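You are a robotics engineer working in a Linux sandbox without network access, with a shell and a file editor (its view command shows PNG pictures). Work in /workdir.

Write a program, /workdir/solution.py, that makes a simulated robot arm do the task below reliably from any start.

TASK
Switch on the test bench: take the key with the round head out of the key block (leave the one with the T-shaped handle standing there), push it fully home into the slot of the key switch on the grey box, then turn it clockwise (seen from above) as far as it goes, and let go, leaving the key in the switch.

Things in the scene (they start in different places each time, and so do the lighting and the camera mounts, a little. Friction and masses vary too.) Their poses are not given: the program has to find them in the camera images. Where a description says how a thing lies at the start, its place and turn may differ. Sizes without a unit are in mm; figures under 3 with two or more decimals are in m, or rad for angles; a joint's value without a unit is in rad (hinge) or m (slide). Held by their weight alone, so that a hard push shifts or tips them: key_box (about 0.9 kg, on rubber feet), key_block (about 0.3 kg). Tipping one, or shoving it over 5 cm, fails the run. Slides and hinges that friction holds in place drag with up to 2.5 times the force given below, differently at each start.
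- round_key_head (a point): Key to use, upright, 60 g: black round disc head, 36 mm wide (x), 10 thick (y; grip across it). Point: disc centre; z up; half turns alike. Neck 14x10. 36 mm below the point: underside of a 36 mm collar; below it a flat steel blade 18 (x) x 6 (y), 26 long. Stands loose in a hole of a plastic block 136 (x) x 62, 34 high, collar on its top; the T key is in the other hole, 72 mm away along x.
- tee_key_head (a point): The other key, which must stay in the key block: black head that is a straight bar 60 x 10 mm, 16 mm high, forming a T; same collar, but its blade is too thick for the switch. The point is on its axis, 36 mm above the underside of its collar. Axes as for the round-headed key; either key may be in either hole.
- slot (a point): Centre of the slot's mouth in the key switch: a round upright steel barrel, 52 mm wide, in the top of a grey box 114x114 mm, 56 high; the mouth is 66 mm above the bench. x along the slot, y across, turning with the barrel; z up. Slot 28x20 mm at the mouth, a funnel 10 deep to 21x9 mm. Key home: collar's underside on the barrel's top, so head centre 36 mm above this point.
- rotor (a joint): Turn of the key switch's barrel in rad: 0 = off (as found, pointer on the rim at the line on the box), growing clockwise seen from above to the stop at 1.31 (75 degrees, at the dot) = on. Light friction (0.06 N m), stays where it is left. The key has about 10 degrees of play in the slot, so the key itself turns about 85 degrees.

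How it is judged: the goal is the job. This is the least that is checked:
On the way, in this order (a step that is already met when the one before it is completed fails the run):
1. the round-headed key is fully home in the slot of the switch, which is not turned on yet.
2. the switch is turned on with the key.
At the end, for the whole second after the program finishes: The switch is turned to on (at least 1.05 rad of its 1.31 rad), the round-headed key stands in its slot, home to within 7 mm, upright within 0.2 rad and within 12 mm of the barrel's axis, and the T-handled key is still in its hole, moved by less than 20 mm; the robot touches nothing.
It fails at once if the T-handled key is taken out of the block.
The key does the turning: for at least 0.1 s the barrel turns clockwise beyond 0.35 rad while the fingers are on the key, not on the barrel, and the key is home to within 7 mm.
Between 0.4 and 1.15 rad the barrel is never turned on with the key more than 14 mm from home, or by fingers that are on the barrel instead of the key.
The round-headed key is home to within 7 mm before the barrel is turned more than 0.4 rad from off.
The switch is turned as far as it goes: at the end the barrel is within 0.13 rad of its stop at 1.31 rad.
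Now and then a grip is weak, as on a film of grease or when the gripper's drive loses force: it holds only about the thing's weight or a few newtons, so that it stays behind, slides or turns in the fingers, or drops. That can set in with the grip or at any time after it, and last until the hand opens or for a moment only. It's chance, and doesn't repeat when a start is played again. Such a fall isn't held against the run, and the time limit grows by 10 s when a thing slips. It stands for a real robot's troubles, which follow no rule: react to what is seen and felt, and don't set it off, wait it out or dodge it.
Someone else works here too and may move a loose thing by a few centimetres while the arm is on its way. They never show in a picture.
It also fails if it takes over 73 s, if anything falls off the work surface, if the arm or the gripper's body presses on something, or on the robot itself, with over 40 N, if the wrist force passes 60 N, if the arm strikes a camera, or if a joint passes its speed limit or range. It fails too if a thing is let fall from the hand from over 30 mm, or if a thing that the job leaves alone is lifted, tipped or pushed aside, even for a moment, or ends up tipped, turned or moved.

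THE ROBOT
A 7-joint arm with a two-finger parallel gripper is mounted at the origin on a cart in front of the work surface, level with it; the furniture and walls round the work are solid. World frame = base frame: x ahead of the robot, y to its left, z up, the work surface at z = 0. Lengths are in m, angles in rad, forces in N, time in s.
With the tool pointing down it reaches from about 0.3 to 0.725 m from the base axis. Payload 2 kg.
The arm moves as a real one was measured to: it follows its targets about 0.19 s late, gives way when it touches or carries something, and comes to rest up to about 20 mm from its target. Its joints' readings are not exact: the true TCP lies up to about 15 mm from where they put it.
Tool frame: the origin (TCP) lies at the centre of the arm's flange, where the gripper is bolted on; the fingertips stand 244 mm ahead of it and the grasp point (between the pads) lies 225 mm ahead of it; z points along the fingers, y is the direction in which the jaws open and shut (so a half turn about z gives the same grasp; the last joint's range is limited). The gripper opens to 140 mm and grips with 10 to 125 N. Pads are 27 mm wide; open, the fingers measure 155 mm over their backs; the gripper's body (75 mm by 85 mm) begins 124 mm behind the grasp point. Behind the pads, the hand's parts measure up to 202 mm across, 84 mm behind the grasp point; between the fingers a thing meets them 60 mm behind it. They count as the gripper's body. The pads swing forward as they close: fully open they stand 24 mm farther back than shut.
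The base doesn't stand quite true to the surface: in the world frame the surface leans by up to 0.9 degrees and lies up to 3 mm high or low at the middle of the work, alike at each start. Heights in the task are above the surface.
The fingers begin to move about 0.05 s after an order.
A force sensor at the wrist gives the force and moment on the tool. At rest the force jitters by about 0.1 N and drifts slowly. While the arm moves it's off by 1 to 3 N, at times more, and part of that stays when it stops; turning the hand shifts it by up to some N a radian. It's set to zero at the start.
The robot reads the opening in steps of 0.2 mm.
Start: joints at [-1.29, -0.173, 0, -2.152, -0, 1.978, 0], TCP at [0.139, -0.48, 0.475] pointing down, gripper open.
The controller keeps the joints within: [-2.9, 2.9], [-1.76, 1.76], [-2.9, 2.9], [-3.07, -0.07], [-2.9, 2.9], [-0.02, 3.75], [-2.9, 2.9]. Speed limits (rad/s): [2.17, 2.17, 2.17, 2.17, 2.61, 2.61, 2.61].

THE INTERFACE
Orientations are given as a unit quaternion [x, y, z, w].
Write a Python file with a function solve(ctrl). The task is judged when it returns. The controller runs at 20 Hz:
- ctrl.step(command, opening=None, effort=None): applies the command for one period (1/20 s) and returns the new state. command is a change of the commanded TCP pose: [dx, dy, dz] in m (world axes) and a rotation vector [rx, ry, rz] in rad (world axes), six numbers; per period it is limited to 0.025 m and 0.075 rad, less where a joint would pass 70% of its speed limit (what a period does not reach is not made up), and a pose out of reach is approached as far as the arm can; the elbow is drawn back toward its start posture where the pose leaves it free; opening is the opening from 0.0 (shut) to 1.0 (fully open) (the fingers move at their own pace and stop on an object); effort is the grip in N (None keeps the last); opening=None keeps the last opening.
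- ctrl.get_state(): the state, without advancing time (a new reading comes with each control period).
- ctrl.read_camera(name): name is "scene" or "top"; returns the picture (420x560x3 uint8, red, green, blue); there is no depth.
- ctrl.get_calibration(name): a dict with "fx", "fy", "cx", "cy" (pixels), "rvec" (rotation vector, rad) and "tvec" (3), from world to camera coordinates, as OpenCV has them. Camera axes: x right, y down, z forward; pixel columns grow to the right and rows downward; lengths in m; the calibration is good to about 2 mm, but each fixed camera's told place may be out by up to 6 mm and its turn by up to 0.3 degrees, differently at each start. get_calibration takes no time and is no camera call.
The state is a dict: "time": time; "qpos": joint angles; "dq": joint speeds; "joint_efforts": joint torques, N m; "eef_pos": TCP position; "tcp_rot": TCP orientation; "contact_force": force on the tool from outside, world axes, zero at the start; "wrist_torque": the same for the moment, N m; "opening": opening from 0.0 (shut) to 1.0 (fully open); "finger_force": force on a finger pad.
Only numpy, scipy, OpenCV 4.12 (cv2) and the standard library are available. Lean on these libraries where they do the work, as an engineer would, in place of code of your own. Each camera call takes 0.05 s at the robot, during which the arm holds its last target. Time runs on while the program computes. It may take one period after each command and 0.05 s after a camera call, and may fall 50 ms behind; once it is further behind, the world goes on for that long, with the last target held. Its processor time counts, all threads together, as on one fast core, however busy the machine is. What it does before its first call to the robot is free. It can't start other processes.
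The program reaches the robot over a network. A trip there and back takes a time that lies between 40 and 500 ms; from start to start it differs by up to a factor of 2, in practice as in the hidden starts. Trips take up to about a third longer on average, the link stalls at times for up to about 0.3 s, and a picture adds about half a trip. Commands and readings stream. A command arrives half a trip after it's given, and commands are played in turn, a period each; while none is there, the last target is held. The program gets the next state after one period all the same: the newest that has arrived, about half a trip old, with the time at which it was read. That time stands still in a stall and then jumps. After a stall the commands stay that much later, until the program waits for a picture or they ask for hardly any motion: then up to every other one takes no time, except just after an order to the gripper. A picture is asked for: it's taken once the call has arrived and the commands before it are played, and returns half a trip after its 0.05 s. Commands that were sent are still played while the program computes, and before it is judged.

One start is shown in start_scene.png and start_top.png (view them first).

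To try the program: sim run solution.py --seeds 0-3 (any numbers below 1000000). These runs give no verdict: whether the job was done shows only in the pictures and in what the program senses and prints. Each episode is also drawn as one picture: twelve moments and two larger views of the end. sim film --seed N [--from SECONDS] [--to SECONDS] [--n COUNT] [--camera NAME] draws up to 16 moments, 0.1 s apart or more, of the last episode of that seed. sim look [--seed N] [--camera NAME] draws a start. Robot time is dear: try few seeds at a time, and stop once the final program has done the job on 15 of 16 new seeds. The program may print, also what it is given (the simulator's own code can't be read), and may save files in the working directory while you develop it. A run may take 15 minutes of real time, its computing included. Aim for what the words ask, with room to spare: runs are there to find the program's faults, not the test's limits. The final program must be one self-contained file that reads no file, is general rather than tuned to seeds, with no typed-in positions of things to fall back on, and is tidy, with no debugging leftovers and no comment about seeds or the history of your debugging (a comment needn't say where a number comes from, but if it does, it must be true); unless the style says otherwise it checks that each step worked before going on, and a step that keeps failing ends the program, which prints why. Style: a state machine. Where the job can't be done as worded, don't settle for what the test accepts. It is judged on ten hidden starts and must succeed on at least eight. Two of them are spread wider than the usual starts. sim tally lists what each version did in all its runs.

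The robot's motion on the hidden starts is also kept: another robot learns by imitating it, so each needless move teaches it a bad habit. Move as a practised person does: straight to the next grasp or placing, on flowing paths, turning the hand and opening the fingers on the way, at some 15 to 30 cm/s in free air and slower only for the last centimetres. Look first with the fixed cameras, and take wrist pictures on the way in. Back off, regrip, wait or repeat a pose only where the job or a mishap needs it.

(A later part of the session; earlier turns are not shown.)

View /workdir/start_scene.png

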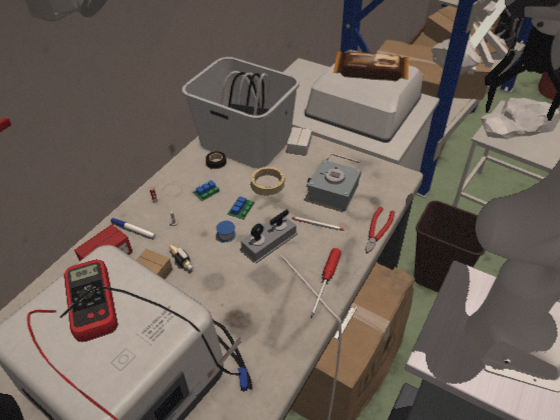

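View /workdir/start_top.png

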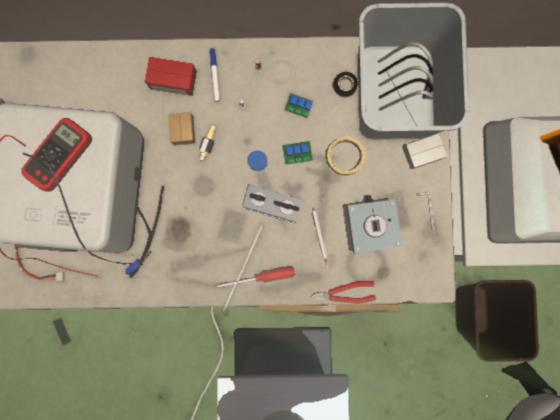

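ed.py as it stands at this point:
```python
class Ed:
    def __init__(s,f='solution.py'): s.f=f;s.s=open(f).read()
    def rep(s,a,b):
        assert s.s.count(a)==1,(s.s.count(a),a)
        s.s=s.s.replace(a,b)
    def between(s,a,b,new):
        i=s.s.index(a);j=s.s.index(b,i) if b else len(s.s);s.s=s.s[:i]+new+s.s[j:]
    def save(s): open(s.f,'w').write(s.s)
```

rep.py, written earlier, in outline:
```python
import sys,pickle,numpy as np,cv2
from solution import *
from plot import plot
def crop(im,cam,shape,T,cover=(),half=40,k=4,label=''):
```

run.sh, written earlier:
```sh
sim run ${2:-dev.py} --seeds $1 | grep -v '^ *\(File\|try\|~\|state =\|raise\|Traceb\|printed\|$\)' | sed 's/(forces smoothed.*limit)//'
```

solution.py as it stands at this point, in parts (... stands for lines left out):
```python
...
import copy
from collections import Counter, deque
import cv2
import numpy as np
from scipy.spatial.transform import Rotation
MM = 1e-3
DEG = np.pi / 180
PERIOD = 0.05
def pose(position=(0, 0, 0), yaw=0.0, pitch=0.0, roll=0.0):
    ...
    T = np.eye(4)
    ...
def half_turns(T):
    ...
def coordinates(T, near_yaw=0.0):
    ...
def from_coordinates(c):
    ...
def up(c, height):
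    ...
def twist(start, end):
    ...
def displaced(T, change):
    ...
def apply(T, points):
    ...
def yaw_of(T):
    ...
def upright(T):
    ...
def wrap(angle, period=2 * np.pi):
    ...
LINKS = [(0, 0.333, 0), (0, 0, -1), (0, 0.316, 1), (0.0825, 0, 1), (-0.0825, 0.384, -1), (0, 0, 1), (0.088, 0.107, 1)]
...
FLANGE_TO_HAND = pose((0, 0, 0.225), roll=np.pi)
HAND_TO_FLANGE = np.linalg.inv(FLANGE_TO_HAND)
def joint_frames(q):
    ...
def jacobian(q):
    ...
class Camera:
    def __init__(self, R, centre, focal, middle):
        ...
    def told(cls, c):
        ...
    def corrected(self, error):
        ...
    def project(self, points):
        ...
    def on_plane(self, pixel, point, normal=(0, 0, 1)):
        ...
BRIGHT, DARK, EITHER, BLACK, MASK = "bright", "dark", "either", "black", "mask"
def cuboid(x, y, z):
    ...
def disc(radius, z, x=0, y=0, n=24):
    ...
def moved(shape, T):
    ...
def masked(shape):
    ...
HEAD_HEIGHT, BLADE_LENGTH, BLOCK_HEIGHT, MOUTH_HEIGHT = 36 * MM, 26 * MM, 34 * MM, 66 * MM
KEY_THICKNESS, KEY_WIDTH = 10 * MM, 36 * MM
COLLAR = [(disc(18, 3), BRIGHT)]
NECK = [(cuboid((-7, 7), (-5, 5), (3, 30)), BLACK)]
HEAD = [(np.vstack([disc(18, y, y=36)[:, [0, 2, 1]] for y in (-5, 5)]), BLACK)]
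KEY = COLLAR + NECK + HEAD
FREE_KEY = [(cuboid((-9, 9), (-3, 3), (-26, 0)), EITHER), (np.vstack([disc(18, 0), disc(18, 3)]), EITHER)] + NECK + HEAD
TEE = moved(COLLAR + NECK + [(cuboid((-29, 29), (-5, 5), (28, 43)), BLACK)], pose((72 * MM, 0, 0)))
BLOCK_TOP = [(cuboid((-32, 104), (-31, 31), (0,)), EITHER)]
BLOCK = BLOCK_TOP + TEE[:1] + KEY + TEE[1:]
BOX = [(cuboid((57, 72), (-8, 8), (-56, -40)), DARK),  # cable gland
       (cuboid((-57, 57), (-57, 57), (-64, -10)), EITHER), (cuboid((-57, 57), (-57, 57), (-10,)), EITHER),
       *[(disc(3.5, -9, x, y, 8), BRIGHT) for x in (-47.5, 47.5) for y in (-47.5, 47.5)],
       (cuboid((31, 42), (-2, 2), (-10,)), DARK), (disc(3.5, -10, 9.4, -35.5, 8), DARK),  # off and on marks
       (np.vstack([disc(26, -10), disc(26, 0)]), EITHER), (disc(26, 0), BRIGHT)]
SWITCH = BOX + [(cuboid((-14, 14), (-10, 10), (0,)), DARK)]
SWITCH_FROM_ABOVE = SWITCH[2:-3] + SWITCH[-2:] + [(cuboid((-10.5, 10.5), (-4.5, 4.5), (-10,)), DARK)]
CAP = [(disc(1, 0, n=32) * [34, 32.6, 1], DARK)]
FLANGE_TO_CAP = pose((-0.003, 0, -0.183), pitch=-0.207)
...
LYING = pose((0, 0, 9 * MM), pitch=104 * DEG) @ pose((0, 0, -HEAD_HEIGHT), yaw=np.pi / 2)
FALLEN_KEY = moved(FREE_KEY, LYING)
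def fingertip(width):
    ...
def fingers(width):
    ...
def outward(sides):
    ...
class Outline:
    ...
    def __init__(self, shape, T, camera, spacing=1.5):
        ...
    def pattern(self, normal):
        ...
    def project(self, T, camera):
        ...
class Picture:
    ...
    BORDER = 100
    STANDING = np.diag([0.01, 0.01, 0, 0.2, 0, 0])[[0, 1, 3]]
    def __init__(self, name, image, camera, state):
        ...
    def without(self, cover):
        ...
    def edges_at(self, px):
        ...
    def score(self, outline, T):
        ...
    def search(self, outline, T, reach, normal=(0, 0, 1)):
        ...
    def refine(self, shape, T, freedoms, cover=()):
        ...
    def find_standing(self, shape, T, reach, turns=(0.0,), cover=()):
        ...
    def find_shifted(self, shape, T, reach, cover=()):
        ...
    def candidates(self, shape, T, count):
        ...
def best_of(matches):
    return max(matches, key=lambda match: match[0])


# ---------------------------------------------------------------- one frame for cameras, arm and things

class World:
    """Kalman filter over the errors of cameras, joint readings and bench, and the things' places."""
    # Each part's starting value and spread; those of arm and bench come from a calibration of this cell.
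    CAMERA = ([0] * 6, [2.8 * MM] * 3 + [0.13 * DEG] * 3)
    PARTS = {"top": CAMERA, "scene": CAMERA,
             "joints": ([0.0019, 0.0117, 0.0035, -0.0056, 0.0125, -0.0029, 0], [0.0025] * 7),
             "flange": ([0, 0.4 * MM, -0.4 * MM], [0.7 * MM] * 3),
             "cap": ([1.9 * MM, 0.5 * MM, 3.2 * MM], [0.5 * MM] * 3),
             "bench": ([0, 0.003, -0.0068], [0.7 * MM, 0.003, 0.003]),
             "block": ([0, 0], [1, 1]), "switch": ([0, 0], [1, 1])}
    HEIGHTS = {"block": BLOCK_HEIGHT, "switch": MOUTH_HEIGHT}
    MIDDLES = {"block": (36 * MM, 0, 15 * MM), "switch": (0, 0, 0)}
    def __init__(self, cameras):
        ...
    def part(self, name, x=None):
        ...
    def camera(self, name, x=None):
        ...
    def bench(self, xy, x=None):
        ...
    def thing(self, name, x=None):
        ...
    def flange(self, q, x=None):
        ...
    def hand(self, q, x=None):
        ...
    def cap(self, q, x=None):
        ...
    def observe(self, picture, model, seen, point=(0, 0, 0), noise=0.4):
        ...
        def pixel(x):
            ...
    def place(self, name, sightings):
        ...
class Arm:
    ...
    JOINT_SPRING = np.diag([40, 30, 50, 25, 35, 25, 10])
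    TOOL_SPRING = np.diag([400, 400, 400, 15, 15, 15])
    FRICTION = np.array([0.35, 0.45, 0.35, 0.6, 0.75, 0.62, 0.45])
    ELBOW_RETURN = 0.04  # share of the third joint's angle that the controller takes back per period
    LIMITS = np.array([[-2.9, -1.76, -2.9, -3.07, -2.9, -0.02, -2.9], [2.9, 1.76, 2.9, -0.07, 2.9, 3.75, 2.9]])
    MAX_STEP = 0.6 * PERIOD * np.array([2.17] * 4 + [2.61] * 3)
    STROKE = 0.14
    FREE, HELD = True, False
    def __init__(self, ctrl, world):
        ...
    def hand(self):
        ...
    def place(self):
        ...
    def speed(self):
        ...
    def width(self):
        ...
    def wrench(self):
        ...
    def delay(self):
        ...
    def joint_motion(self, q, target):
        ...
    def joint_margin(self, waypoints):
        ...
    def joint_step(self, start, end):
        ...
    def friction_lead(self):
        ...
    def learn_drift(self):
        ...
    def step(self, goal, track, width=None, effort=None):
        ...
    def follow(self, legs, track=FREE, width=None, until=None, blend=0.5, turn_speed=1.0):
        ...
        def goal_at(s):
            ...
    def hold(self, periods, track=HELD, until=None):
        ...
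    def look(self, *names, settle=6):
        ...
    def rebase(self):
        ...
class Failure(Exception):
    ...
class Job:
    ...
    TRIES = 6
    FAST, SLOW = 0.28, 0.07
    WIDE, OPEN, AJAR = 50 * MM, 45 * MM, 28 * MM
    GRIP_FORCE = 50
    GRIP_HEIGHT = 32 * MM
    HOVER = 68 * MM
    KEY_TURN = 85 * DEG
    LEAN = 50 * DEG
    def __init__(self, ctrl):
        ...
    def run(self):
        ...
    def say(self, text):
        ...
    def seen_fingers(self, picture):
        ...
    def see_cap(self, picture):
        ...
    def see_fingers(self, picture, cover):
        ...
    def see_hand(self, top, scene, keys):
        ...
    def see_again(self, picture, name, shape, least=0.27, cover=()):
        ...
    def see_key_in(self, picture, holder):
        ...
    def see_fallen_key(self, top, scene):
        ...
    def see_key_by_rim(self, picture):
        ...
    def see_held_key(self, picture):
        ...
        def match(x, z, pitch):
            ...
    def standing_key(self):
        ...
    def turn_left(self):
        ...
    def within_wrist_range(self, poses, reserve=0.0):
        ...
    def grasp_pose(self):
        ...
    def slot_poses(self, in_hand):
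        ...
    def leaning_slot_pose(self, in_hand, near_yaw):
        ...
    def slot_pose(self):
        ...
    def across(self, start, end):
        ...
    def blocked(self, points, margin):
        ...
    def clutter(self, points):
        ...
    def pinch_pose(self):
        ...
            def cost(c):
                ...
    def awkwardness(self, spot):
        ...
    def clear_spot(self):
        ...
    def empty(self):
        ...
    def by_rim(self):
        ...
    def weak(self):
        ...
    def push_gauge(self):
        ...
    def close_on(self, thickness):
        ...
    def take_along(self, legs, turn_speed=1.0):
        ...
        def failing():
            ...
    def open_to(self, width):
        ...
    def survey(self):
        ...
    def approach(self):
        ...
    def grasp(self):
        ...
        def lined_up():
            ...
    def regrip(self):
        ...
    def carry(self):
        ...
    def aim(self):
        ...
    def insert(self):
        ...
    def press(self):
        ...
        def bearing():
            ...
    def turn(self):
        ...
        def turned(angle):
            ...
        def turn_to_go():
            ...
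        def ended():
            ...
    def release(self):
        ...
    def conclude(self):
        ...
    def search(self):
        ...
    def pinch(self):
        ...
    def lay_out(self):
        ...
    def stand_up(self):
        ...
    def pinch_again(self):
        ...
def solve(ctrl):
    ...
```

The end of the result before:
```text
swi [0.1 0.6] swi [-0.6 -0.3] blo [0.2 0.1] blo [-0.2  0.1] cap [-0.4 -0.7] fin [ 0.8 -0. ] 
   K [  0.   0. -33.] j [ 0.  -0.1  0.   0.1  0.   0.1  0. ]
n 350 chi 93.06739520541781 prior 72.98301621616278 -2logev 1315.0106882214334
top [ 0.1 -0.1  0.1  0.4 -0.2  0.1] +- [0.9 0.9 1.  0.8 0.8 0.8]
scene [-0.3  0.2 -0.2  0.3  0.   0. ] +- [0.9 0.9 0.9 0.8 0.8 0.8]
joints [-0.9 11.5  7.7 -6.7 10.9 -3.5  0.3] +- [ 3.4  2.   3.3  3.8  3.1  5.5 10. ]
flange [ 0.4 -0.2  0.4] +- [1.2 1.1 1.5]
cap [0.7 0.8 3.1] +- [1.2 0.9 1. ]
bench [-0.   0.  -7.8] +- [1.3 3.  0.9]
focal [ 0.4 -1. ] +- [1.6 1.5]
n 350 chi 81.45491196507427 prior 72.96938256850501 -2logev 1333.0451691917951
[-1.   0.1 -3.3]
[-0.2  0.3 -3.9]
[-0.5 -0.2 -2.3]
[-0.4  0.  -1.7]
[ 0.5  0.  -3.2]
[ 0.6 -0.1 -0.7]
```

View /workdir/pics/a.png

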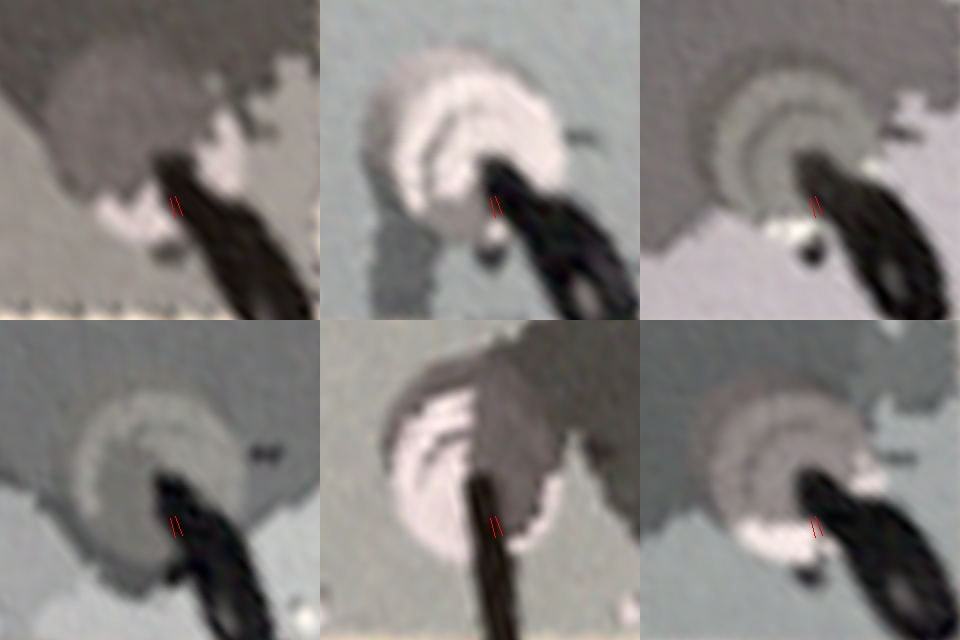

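```bash
cd /workdir; python3 - <<'E'
from ed import Ed
e=Ed()
e.rep("[0.0019, 0.0117, 0.0035, -0.0056, 0.0125, -0.0029, 0]","[-0.0009, 0.0115, 0.0077, -0.0067, 0.0109, -0.0035, 0]")
e.rep("[0, 0.4 * MM, -0.4 * MM]","[0.4 * MM, -0.2 * MM, 0.4 * MM]")
e.rep("[1.9 * MM, 0.5 * MM, 3.2 * MM]","[0.7 * MM, 0.8 * MM, 3.1 * MM]")
e.rep("[0, 0.003, -0.0068]","[0, 0, -0.0078]")
e.save()
E
cat > hook_faults.py <<'E'
_s=Job.survey
def survey(self):
    r=_s(self);self.world.x[self.world.at['block']]+=[.022,-.025];return r
Job.survey=survey
_g=Job.grasp
def grasp(self):
    first=not hasattr(self,'g');self.g=1
    if first: self.GRIP_HEIGHT=.049
    r=_g(self)
    if first: del self.GRIP_HEIGHT;self.in_hand=pose((0,0,-.032))
    return r
Job.grasp=grasp
_i=Job.insert
def insert(self):
    if not hasattr(self,'i'): self.i=1;self.world.x[self.world.at['switch']]+=[.0,.013]
    return _i(self)
Job.insert=insert
_t=Job.turn
def turn(self):
    if not hasattr(self,'t'):
        self.t=1;arm=self.arm;s0=arm.step;n=[0]
        def step(goal,track,width=None,effort=None):
            n[0]+=1
            if n[0]==14: effort=10;del arm.step
            s0(goal,track,width,effort)
        arm.step=step
    return _t(self)
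Job.turn=turn
E
cp hook_faults.py hook.py; sh run.sh 20-22; cp hook_drop.py hook.py; sh run.sh 16-19
```

```text
seed 20: ran (34.33 s, 0.97 s of it while the program computed)
  peaks : {'wrist_N': 16.34, 'joint_speed': 0.45}; upsets: ['key_box was moved 26 mm at 14.3 s']
      0.0 s  survey
      0.7 s  approach
      5.7 s  the block has moved by 33 mm
      5.7 s  grasp
      8.5 s  carry
      8.8 s  the grip has gone weak
      9.2 s  regrip
      9.8 s  grasp
     11.7 s  carry
     14.9 s  aim
     16.2 s  the switch has moved by 26 mm
    [  0.4   0.  -30.8   0.    0.    0. ] [  0.6   0.  -28.8   0.    0.    0. ]
     16.2 s  insert
     18.2 s  press
    insert [ 2.8 -2.1 27.8 -3.5 -9.2 -0.9] [-3.20074535e+00 -1.46353692e+00  7.78596715e+00 -6.42712504e-04
      5.87738702e-01 -2.27123277e-02]
     18.3 s  the key has not gone home
     19.5 s  aim
     20.7 s  the switch has moved by 13 mm
    [  0.6   0.  -28.8   0.    0.    0. ] [  0.9  -0.  -29.1   0.    0.   -0. ]
     20.7 s  insert
     22.5 s  press
    insert [ 0.6 -1.   1.9 -0.3 -0.  -3.3] [-3.10576062 -1.27623038  4.95669388  0.05891797  0.70015976 -0.02347074]
     23.2 s  turn
    turn 52.14572732351838 [-1.87925782  0.24154509  0.22068873  0.17583501  0.0600892   0.10838455] 0.1377479963121105
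     24.6 s  the grip has gone weak
     24.6 s  regrip
     25.1 s  grasp
     28.0 s  press
    insert [ 0.3 -0.4 -0.4  2.8 -3.5 -0.2] [-1.81816766 -0.04160859  5.5941263   0.06039676  0.4201271  -0.02063508]
     29.0 s  turn
    turn 7.051717354256168 [-3.43318737  2.60674179  5.60100629  0.64927204  1.19523413  0.11637927] 0.05495353381481139
     30.6 s  release
    final -77.37055284937452
     32.9 s  conclude
     32.9 s  done: the switch is on
    /workdir/data/r_1508891846.pkl trip 0.24 bench [ 0.1  0.1 -8.1] cap [0.7 0.8 3.1] j [-2.1 10.9  6.6 -6.4 10.8 -3.5 -0. ]
seed 21: ran (29.36 s, 0.62 s of it while the program computed)
  peaks : {'wrist_N': 10.87, 'joint_speed': 0.59}
      0.0 s  survey
      0.5 s  approach
      5.3 s  the block has moved by 33 mm
      5.3 s  grasp
      7.8 s  carry
      8.0 s  the grip has gone weak
      8.5 s  regrip
      8.8 s  grasp
     10.5 s  carry
     10.8 s  the grip has gone weak
     11.3 s  regrip
     11.8 s  grasp
     12.9 s  carry
     16.0 s  aim
    [  0.4  -0.  -32.5   0.    0.    0. ] [  2.2  -0.  -32.9   0.    0.   -0. ]
     17.1 s  insert
     18.6 s  press
    insert [ 0.9 -2.2 26.4  0.9 -3.8 -2.6] [-1.07702211  0.33128146  4.73697978 -0.01816889  0.45340862 -0.00570003]
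     18.6 s  the key has not gone home
     19.8 s  aim
     20.7 s  the switch has moved by 13 mm
    [  2.2  -0.  -32.9   0.    0.   -0. ] [  1.9  -0.  -33.1   0.    0.    0. ]
     20.7 s  insert
     22.4 s  press
    insert [ 0.5 -0.4  0.4 -1.2 -3.3 -0.6] [-1.29377628  0.71409039  5.20207898  0.10948684  0.57333589 -0.0116187 ]
     23.1 s  turn
    turn -6.104464799766015 [-1.50231601 -0.87795577  2.15957023 -0.20590434  0.55730096  0.193337  ] 0.09720918840427463
     26.2 s  release
    final -78.24086412580475
     27.9 s  conclude
     27.9 s  done: the switch is on
    /workdir/data/r_1492951932.pkl trip 0.18 bench [ 0.1  0.1 -6.7] cap [0.8 0.9 3. ] j [-1.2 11.2  7.4 -5.4 11.6 -3.2 -0. ]
seed 22: ran (31.37 s, 0.82 s of it while the program computed)
  peaks : {'wrist_N': 15.21, 'joint_speed': 0.53}
      0.0 s  survey
      0.6 s  approach
      5.4 s  the block has moved by 33 mm
      5.4 s  grasp
      8.0 s  carry
      8.2 s  the grip has gone weak
      8.7 s  regrip
      9.1 s  grasp
     11.7 s  carry
     11.9 s  the grip has gone weak
     12.3 s  regrip
     12.7 s  grasp
     13.8 s  carry
     16.9 s  aim
    [ -0.1   0.  -32.3   0.    0.    0. ] [  2.3   0.  -31.3   0.    0.    0. ]
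     18.0 s  insert
     19.7 s  press
    insert [ 3.2 -2.4 27.3  0.9 -4.7 -2.7] [-0.97516527  0.58981326  6.26701607  0.12381907  0.39582953 -0.00812853]
     19.8 s  the key has not gone home
     21.1 s  aim
     22.2 s  the switch has moved by 12 mm
    [  2.3   0.  -31.3   0.    0.    0. ] [  0.9   0.  -31.7   0.    0.   -0. ]
     22.2 s  insert
     24.0 s  press
    insert [ 0.2 -0.4  1.4 -0.4 -1.5 -2.5] [-0.01910768  0.16852761  5.01135367 -0.01251952  0.37242028 -0.02702083]
     24.7 s  turn
    turn -5.143828169767482 [-0.53005078  0.47842642 -0.29057191  0.13867839  0.11745137  0.17329244] 0.11820038844121039
     27.9 s  release
    final -85.2590498516012
     29.9 s  conclude
     29.9 s  done: the switch is on
    /workdir/data/r_1499788675.pkl trip 0.21 bench [ 0.  -0.1 -7.4] cap [0.6 1.  3.1] j [-1.9 11.5  7.  -7.1 11.9 -3.  -0. ]
seed 20 drawn, picture: /workdir/pics/film_36_20.png
seed 21 drawn, picture: /workdir/pics/film_36_21.png
seed 22 drawn, picture: /workdir/pics/film_36_22.png
3 run
seed 16: ran (15.32 s, 0.72 s of it while the program computed)
  peaks : {'wrist_N': 3.08, 'joint_speed': 0.59}; upsets: ['key_box was moved 20 mm at 2.6 s']
      0.0 s  survey
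      0.6 s  approach
      5.2 s  the switch has moved by 19 mm
      5.2 s  grasp
      7.8 s  carry
    drop at 0.2772940042717616
      9.9 s  the key has slipped out
      9.9 s  search
     13.7 s  pinch
     last):
        arm, hover = self.arm, up(self.pinch_pose(), 0.04)
    sol.Failure: the key lies too close to the box or the block for the fingers
    /workdir/data/r_1564279650.pkl trip 0.19 bench [-0.1  0.1 -7. ] cap [0.7 0.8 3.1] j [-1.  10.8  7.6 -6.5 10.6 -3.3  0. ]
seed 17: ran (53.72 s, 1.24 s of it while the program computed)
  peaks : {'wrist_N': 22.94, 'joint_speed': 0.5}
      0.0 s  survey
      0.5 s  approach
      5.1 s  grasp
      7.5 s  carry
    drop at 0.677891924500894
     10.4 s  the key has slipped out
     10.4 s  search
     13.7 s  pinch
    pinch [-0.2 -0.  -0.5 -0.2 -1.2  0.4] 4.572090594148431
     21.4 s  lay_out
     25.4 s  pinch
    pinch [ 0.1 -0.1  0.1  3.4  3.7  5.4] 3.3638517366169327
     32.5 s  stand_up
     36.4 s  aim
    [ -21.4    3.4  -34.5 1565.9   -3.8  932.3] [ -23.7   -4.1  -31.5 1565.9   -3.8  932.3]
     37.4 s  insert
     38.7 s  press
    insert [-3.  -0.5  2.8  3.1 -4.6 -8.8] [-1.92680756  1.66205295  3.97541743  1.04716864  0.66254782 -0.87699359]
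     39.8 s  approach
     44.3 s  grasp
     46.4 s  press
    insert [ 1.5 -1.6 -0.1  1.2 -2.6 -4.5] [-1.12925765  0.16605764  5.55010712  0.05990683  0.29580656 -0.01816732]
     47.0 s  turn
    turn -5.031899306724928 [-0.91663857  1.7832709   1.95483931  0.53090513  0.50788011  0.15828225] 0.09522934549690504
     50.1 s  release
    final -82.26177919813706
     52.2 s  conclude
     52.2 s  done: the switch is on
    /workdir/data/r_1668264254.pkl trip 0.16 bench [ 0.1 -0.1 -7.1] cap [0.7 0.6 3.2] j [-0.3 11.3  7.9 -6.  10.4 -2.8  0. ]
seed 18: ran (52.76 s, 1.09 s of it while the program computed)
  peaks : {'wrist_N': 24.36, 'joint_speed': 0.6}; upsets: ['key_box was moved 35 mm at 2.5 s']
      0.0 s  survey
      0.5 s  approach
      5.0 s  the switch has moved by 34 mm
      5.0 s  grasp
      7.1 s  carry
    drop at 0.5613834514035504
      9.3 s  the key has slipped out
      9.3 s  search
     12.5 s  pinch
    pinch [ 0.4 -0.3 -1.1  1.9  0.2 -1.8] 5.670064071263774
     19.9 s  lay_out
     24.7 s  pinch
    pinch [  2.9   1.1  -0.4  -1.1  -9.8 -10.8] 2.977544899946505
     31.5 s  stand_up
     35.5 s  aim
    [   18.1     5.    -32.2 -1573.8    15.8   922.8] [   19.6     5.7   -30.2 -1573.8    15.8   922.8]
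     36.4 s  insert
     37.7 s  press
    insert [ 0.7 -1.5  3.5  3.3 19.3 -8.3] [ 0.29795525  0.2369871   5.09823561  0.95016736 -0.02995307 -0.33904067]
     38.9 s  approach
     43.4 s  grasp
     45.6 s  press
    insert [ 1.7 -1.  -0.  -5.7 -5.9  0.8] [-1.14805486e+00 -6.57870441e-01  5.72191095e+00 -2.21371869e-02
      5.20061557e-01  8.63529515e-05]
     46.4 s  turn
    turn -5.329784030978765 [ 1.73339665 -0.28642512  0.0734335  -0.12829839 -0.5197058   0.22577483] 0.13767972658679734
     49.4 s  release
    final -81.68914157307002
     51.3 s  conclude
     51.3 s  done: the switch is on
    /workdir/data/r_1671999533.pkl trip 0.16 bench [ 0.2  0.2 -8.1] cap [0.5 0.6 3.2] j [-0.6 12.   7.9 -7.1 10.9 -2.7  0. ]
seed 19: ran (58.65 s, 1.3 s of it while the program computed)
  peaks : {'wrist_N': 14.03, 'joint_speed': 0.57}
      0.0 s  survey
      0.5 s  approach
      5.3 s  grasp
      7.4 s  carry
    drop at 0.3677018817671218
      9.5 s  the key has slipped out
      9.5 s  search
     13.2 s  pinch
    pinch [ 0.  -0.  -0.9 -4.7 -2.2  0.5] 4.69944270327746
     21.4 s  lay_out
     25.4 s  pinch
    pinch [-0.5  1.1 -0.2 -0.1  5.8 -2.1] 3.5377210250443234
     32.4 s  stand_up
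     36.3 s  aim
    [ -20.1    3.   -32.6 1570.5   -7.7  929.6] [-2.0900e+01  1.3000e+00 -3.1400e+01  1.5705e+03 -7.7000e+00  9.2960e+02]
     37.2 s  insert
     38.3 s  press
    insert [ 0.9  0.1 27.7  4.5 -5.6 -1.9] [ 0.31551167  1.23320643  3.17771781  0.91120489 -0.32057678 -0.04808237]
     38.5 s  the key has not gone home
     39.6 s  aim
    [-2.0900e+01  1.3000e+00 -3.1400e+01  1.5705e+03 -7.7000e+00  9.2960e+02] [ -20.8    3.9  -31.5 1570.5   -7.7  929.6]
     40.5 s  insert
     41.9 s  press
    insert [-0.7 -1.9 27.5 -1.3 -9.   6.7] [ 0.45889944  1.14943763  4.54250707  0.52562504 -0.17520338 -0.04559551]
     42.0 s  the key has not gone home
     43.1 s  aim
    [ -20.8    3.9  -31.5 1570.5   -7.7  929.6] [ -20.9    2.6  -31.4 1570.5   -7.7  929.6]
     43.9 s  insert
     45.3 s  press
    insert [-1.7 -1.3 27.5 -1.5 -8.7  4. ] [-0.06774836  1.40801913  4.75980674  0.56374041 -0.03804997 -0.20433657]
     45.4 s  the key has not gone home
     46.6 s  aim
    [ -20.9    2.6  -31.4 1570.5   -7.7  929.6] [ -21.     4.7  -31.2 1570.5   -7.7  929.6]
     47.4 s  insert
     48.6 s  press
    insert [-1.8 -0.6 27.8  1.6 -3.2  0.4] [ 0.15840381  1.16367092  4.11249097  0.69403799 -0.12794157 -0.16713523]
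     48.7 s  the key has not gone home
     49.9 s  aim
    [ -21.     4.7  -31.2 1570.5   -7.7  929.6] [ -21.     3.1  -31.3 1570.5   -7.7  929.6]
     50.6 s  insert
     52.3 s  press
    insert [-1.6 -1.5 27.6 -3.  -6.7  3.9] [ 0.08296613  1.61632002  4.39398922  0.62568168 -0.14795226 -0.13091023]
     52.3 s  the key has not gone home
     53.5 s  aim
    [ -21.     3.1  -31.3 1570.5   -7.7  929.6] [ -20.9    3.3  -31.3 1570.5   -7.7  929.6]
     54.5 s  insert
     55.9 s  press
    insert [-0.6 -1.  27.6 -1.  -3.6  4.4] [-0.08376903  0.8667769   4.61513195  0.49582391 -0.01561647 -0.20367202]
     55.9 s  the key has not gone home
    sol.Failure: the step 'aim' has not worked in 6 tries
    /workdir/data/r_1688020340.pkl trip 0.14 bench [-0.   0.1 -8.1] cap [0.8 0.5 3.1] j [ 0.3 11.5  8.6 -6.9 10.  -3.2  0. ]
seed 16 drawn, picture: /workdir/pics/film_40_16.png
seed 17 drawn, picture: /workdir/pics/film_40_17.png
seed 18 drawn, picture: /workdir/pics/film_40_18.png
seed 19 drawn, picture: /workdir/pics/film_40_19.png
4 run
```

```bash
cd /workdir; python3 - <<'E'
from rep import *
np.set_printoptions(precision=1,suppress=True,linewidth=200)
for n in(1508891846,1492951932,1499788675):
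    d=pickle.load(open('data/r_%d.pkl'%n,'rb'));L=d['log']
    for i,t in d['ev']:
        if t=='carry': print(n,np.array([l['finger_force'] for l in L[i-3:i+20]]),'\n     ',np.array([l['opening']*140 for l in L[i-3:i+20]]))
    i=[i for i,t in d['ev'] if t=='turn'][0];print(' turn',np.array([l['finger_force'] for l in L[i:i+60:2]]))
d=pickle.load(open('data/r_1688020340.pkl','rb'));ims=[]
for f in d['fits']:
    if f['pic'] in(8,10,12,14) and len(f['shape'])in(3,4): ims.append(crop(d['pics'][f['pic']]['image'],Camera(**f['cam']),f['shape'],f['T'],f['cover'],half=24,k=10,label='%d %.2f'%(f['pic'],f['score'])))
for n in(1668264254,1671999533):
    d=pickle.load(open('data/r_%d.pkl'%n,'rb'))
    for f in d['fits']:
        if f['pic']==10 and len(f['shape'])==3: ims.append(crop(d['pics'][10]['image'],Camera(**f['cam']),f['shape'],f['T'],f['cover'],half=24,k=10,label='ok'))
d=pickle.load(open('data/r_1564279650.pkl','rb'));f=max([f for f in d['fits'] if f['pic']==4 and len(f['shape'])==4 and len(f['shape'][0][0])==8],key=lambda f:f['score'])
for i in(4,5):ims.append(crop(d['pics'][i]['image'],Camera(**d['pics'][i]['cam']),FALLEN_KEY,f['T'],half=40,k=6))
sheet(ims,4)
E
sim film --seed 19 --from 30 --to 39 --n 12
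```

View /workdir/pics/a.png

```text
1508891846 [ 0.  17.5 50.  50.1 50.  50.1 50.3 14.9  8.5  7.6  7.5  7.4  7.4  7.5  7.5  7.4  7.4  7.4  7.4  7.4  7.5  7.5  7.5] 
      [12.1  9.1  7.5  7.5  7.5  7.5  7.5  9.3  9.6  9.6  9.6  9.6  9.6  9.6  9.6  9.6  9.6  9.6  9.6  9.6  9.6  9.6  9.6]
1508891846 [ 0.  12.6 49.4 48.7 48.7 48.7 48.6 48.7 48.6 48.6 48.6 48.6 48.6 48.6 48.6 48.6 48.6 48.5 48.5 48.5 48.5 48.5 48.5] 
      [12.8  9.6  8.7  8.7  8.7  8.7  8.7  8.7  8.7  8.7  8.7  8.7  8.7  8.7  8.7  8.7  8.7  8.7  8.7  8.7  8.7  8.7  8.7]
 turn [49.2 49.5 49.9 50.1 50.1 50.1 49.9 49.8 49.6 49.4 49.1 49.1 49.   5.2  3.6  9.5  9.5  9.5  0.   0.   0.   0.   0.   0.   0.   0.   0.   0.   0.   0. ]
1492951932 [ 0.   0.  23.1 49.2 49.5 49.7 49.8 15.   2.9  2.5  2.   2.   1.9  2.   1.9  1.9  2.   2.   2.   2.   2.   2.   2. ] 
      [15.  11.4  8.9  7.5  7.5  7.5  7.5  9.3  9.8  9.8  9.8  9.8  9.8  9.8  9.8  9.8  9.8  9.8  9.8  9.8  9.8  9.8  9.8]
1492951932 [ 0.   0.  23.9 48.5 48.5 49.  49.5 34.9  9.   7.8  7.4  7.4  7.4  7.3  7.3  7.4  7.4  7.3  7.3  7.3  7.4  7.3  7.3] 
      [16.2 11.9  9.3  8.7  8.7  8.7  8.7  9.1  9.8  9.8  9.8  9.8  9.8  9.8  9.8  9.8  9.8  9.8  9.8  9.8  9.8  9.8  9.8]
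1492951932 [ 0.  11.5 48.6 49.  48.7 48.7 48.7 48.7 48.7 48.7 48.8 48.8 48.8 48.8 48.9 48.9 48.9 48.8 48.6 48.6 48.6 48.6 48.6] 
      [12.8  9.6  8.7  8.7  8.7  8.7  8.7  8.7  8.7  8.7  8.7  8.7  8.7  8.7  8.7  8.7  8.7  8.7  8.7  8.7  8.7  8.7  8.7]
 turn [49.2 49.4 49.6 49.8 49.8 49.6 49.4 49.1 49.  48.9 48.9 48.9 48.9 48.9 48.9 48.8 48.8 48.8 48.8 48.8 48.8 48.8 48.8 48.8 48.8 48.8 48.8 48.8 48.9 48.9]
1499788675 [ 0.   0.  22.2 50.  50.3 50.3 50.3  9.   2.7  1.9  1.9  1.9  1.9  1.9  1.9  1.9  1.8  1.8  1.9  1.9  1.9  1.9  1.9] 
      [13.9 11.6  8.9  7.5  7.5  7.5  7.5  9.6  9.8  9.8  9.8  9.8  9.8  9.8  9.8  9.8  9.8  9.8  9.8  9.8  9.8  9.8  9.8]
1499788675 [ 0.  11.9 49.2 49.4 49.4 49.6  8.4  2.7  2.4  2.2  2.2  2.2  2.2  2.2  2.2  2.2  2.2  2.2  2.2  2.2  2.2  2.2  2.3] 
      [12.8  9.6  8.4  8.4  8.4  8.4  9.8 10.  10.  10.  10.  10.  10.  10.  10.  10.  10.  10.  10.  10.  10.  10.  10. ]
1499788675 [ 0.   0.  29.4 49.4 49.5 49.5 49.5 49.5 49.5 49.5 49.5 49.5 49.5 49.5 49.5 49.5 49.4 49.4 49.4 49.4 49.4 49.4 49.4] 
      [17.1 11.4  9.1  8.7  8.7  8.7  8.7  8.7  8.7  8.7  8.7  8.7  8.7  8.7  8.7  8.7  8.7  8.7  8.7  8.7  8.7  8.7  8.7]
 turn [49.9 50.2 50.4 50.6 50.9 50.9 50.7 50.4 50.2 49.9 49.8 49.7 49.6 49.4 49.4 49.4 49.4 49.4 49.4 49.4 49.4 49.4 49.4 49.4 49.4 49.4 49.4 49.4 49.4 49.4]
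picture: /workdir/pics/part_1_19.png
```

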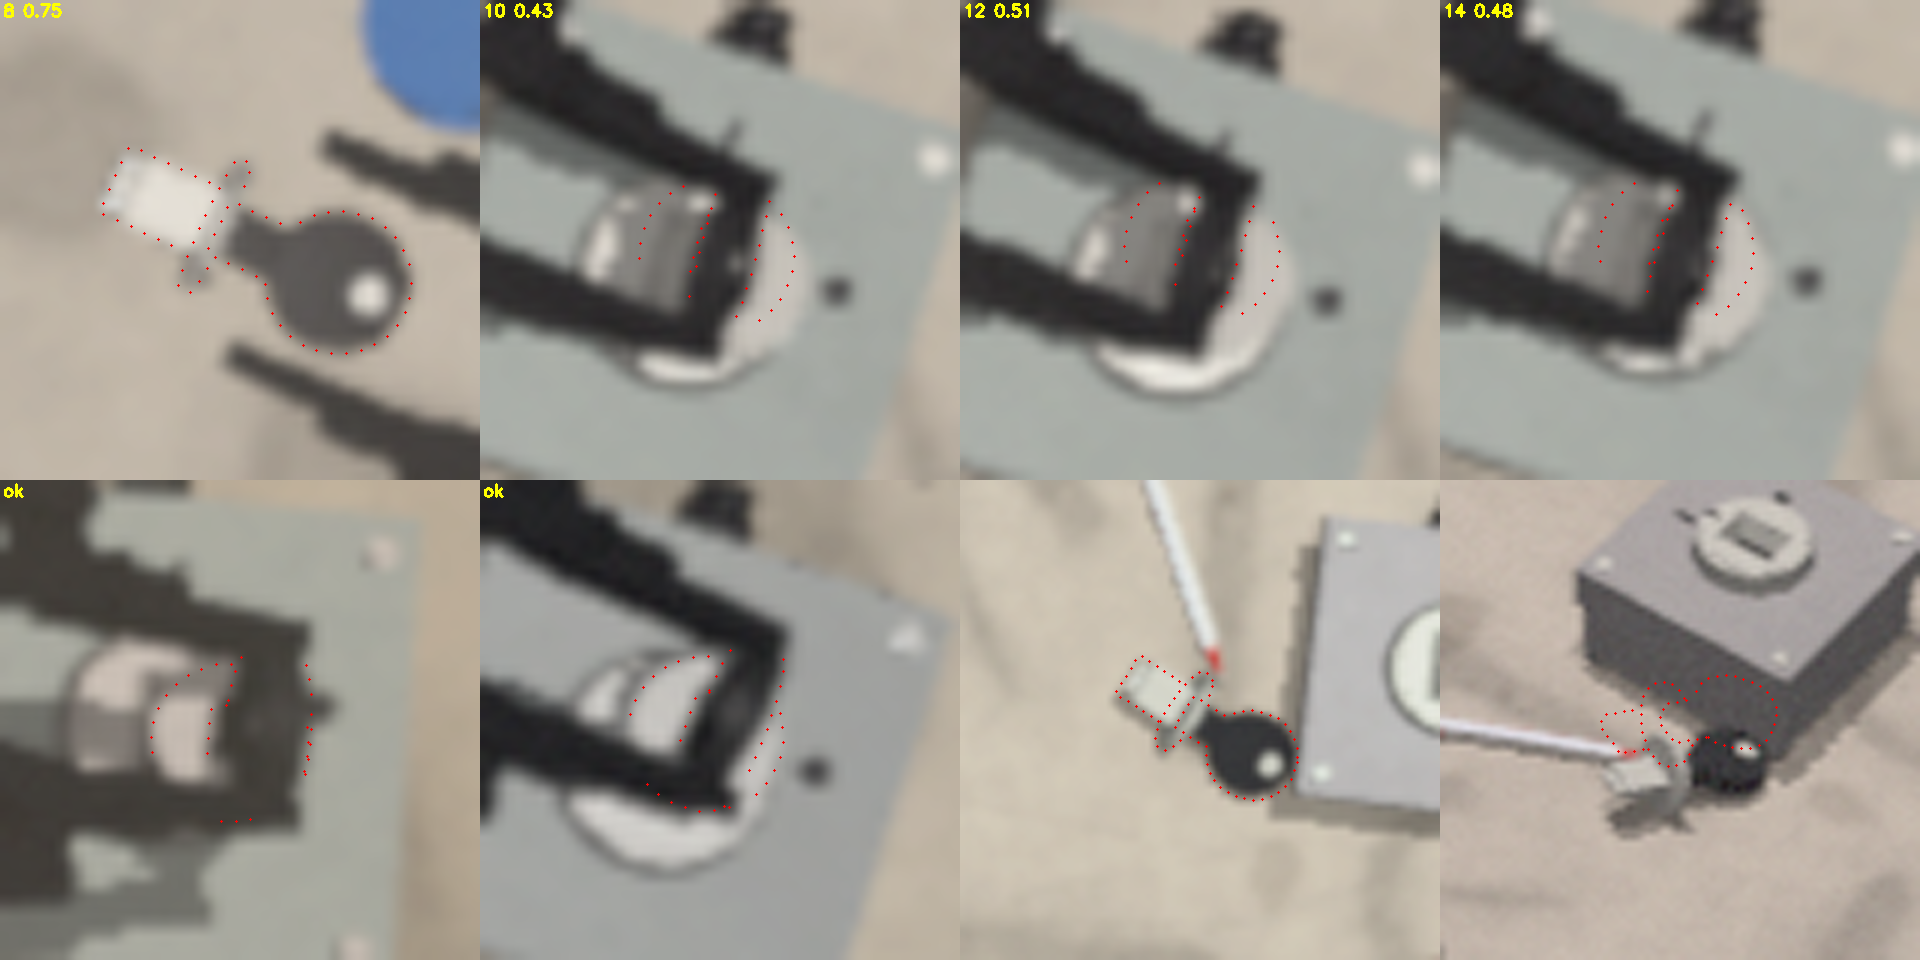

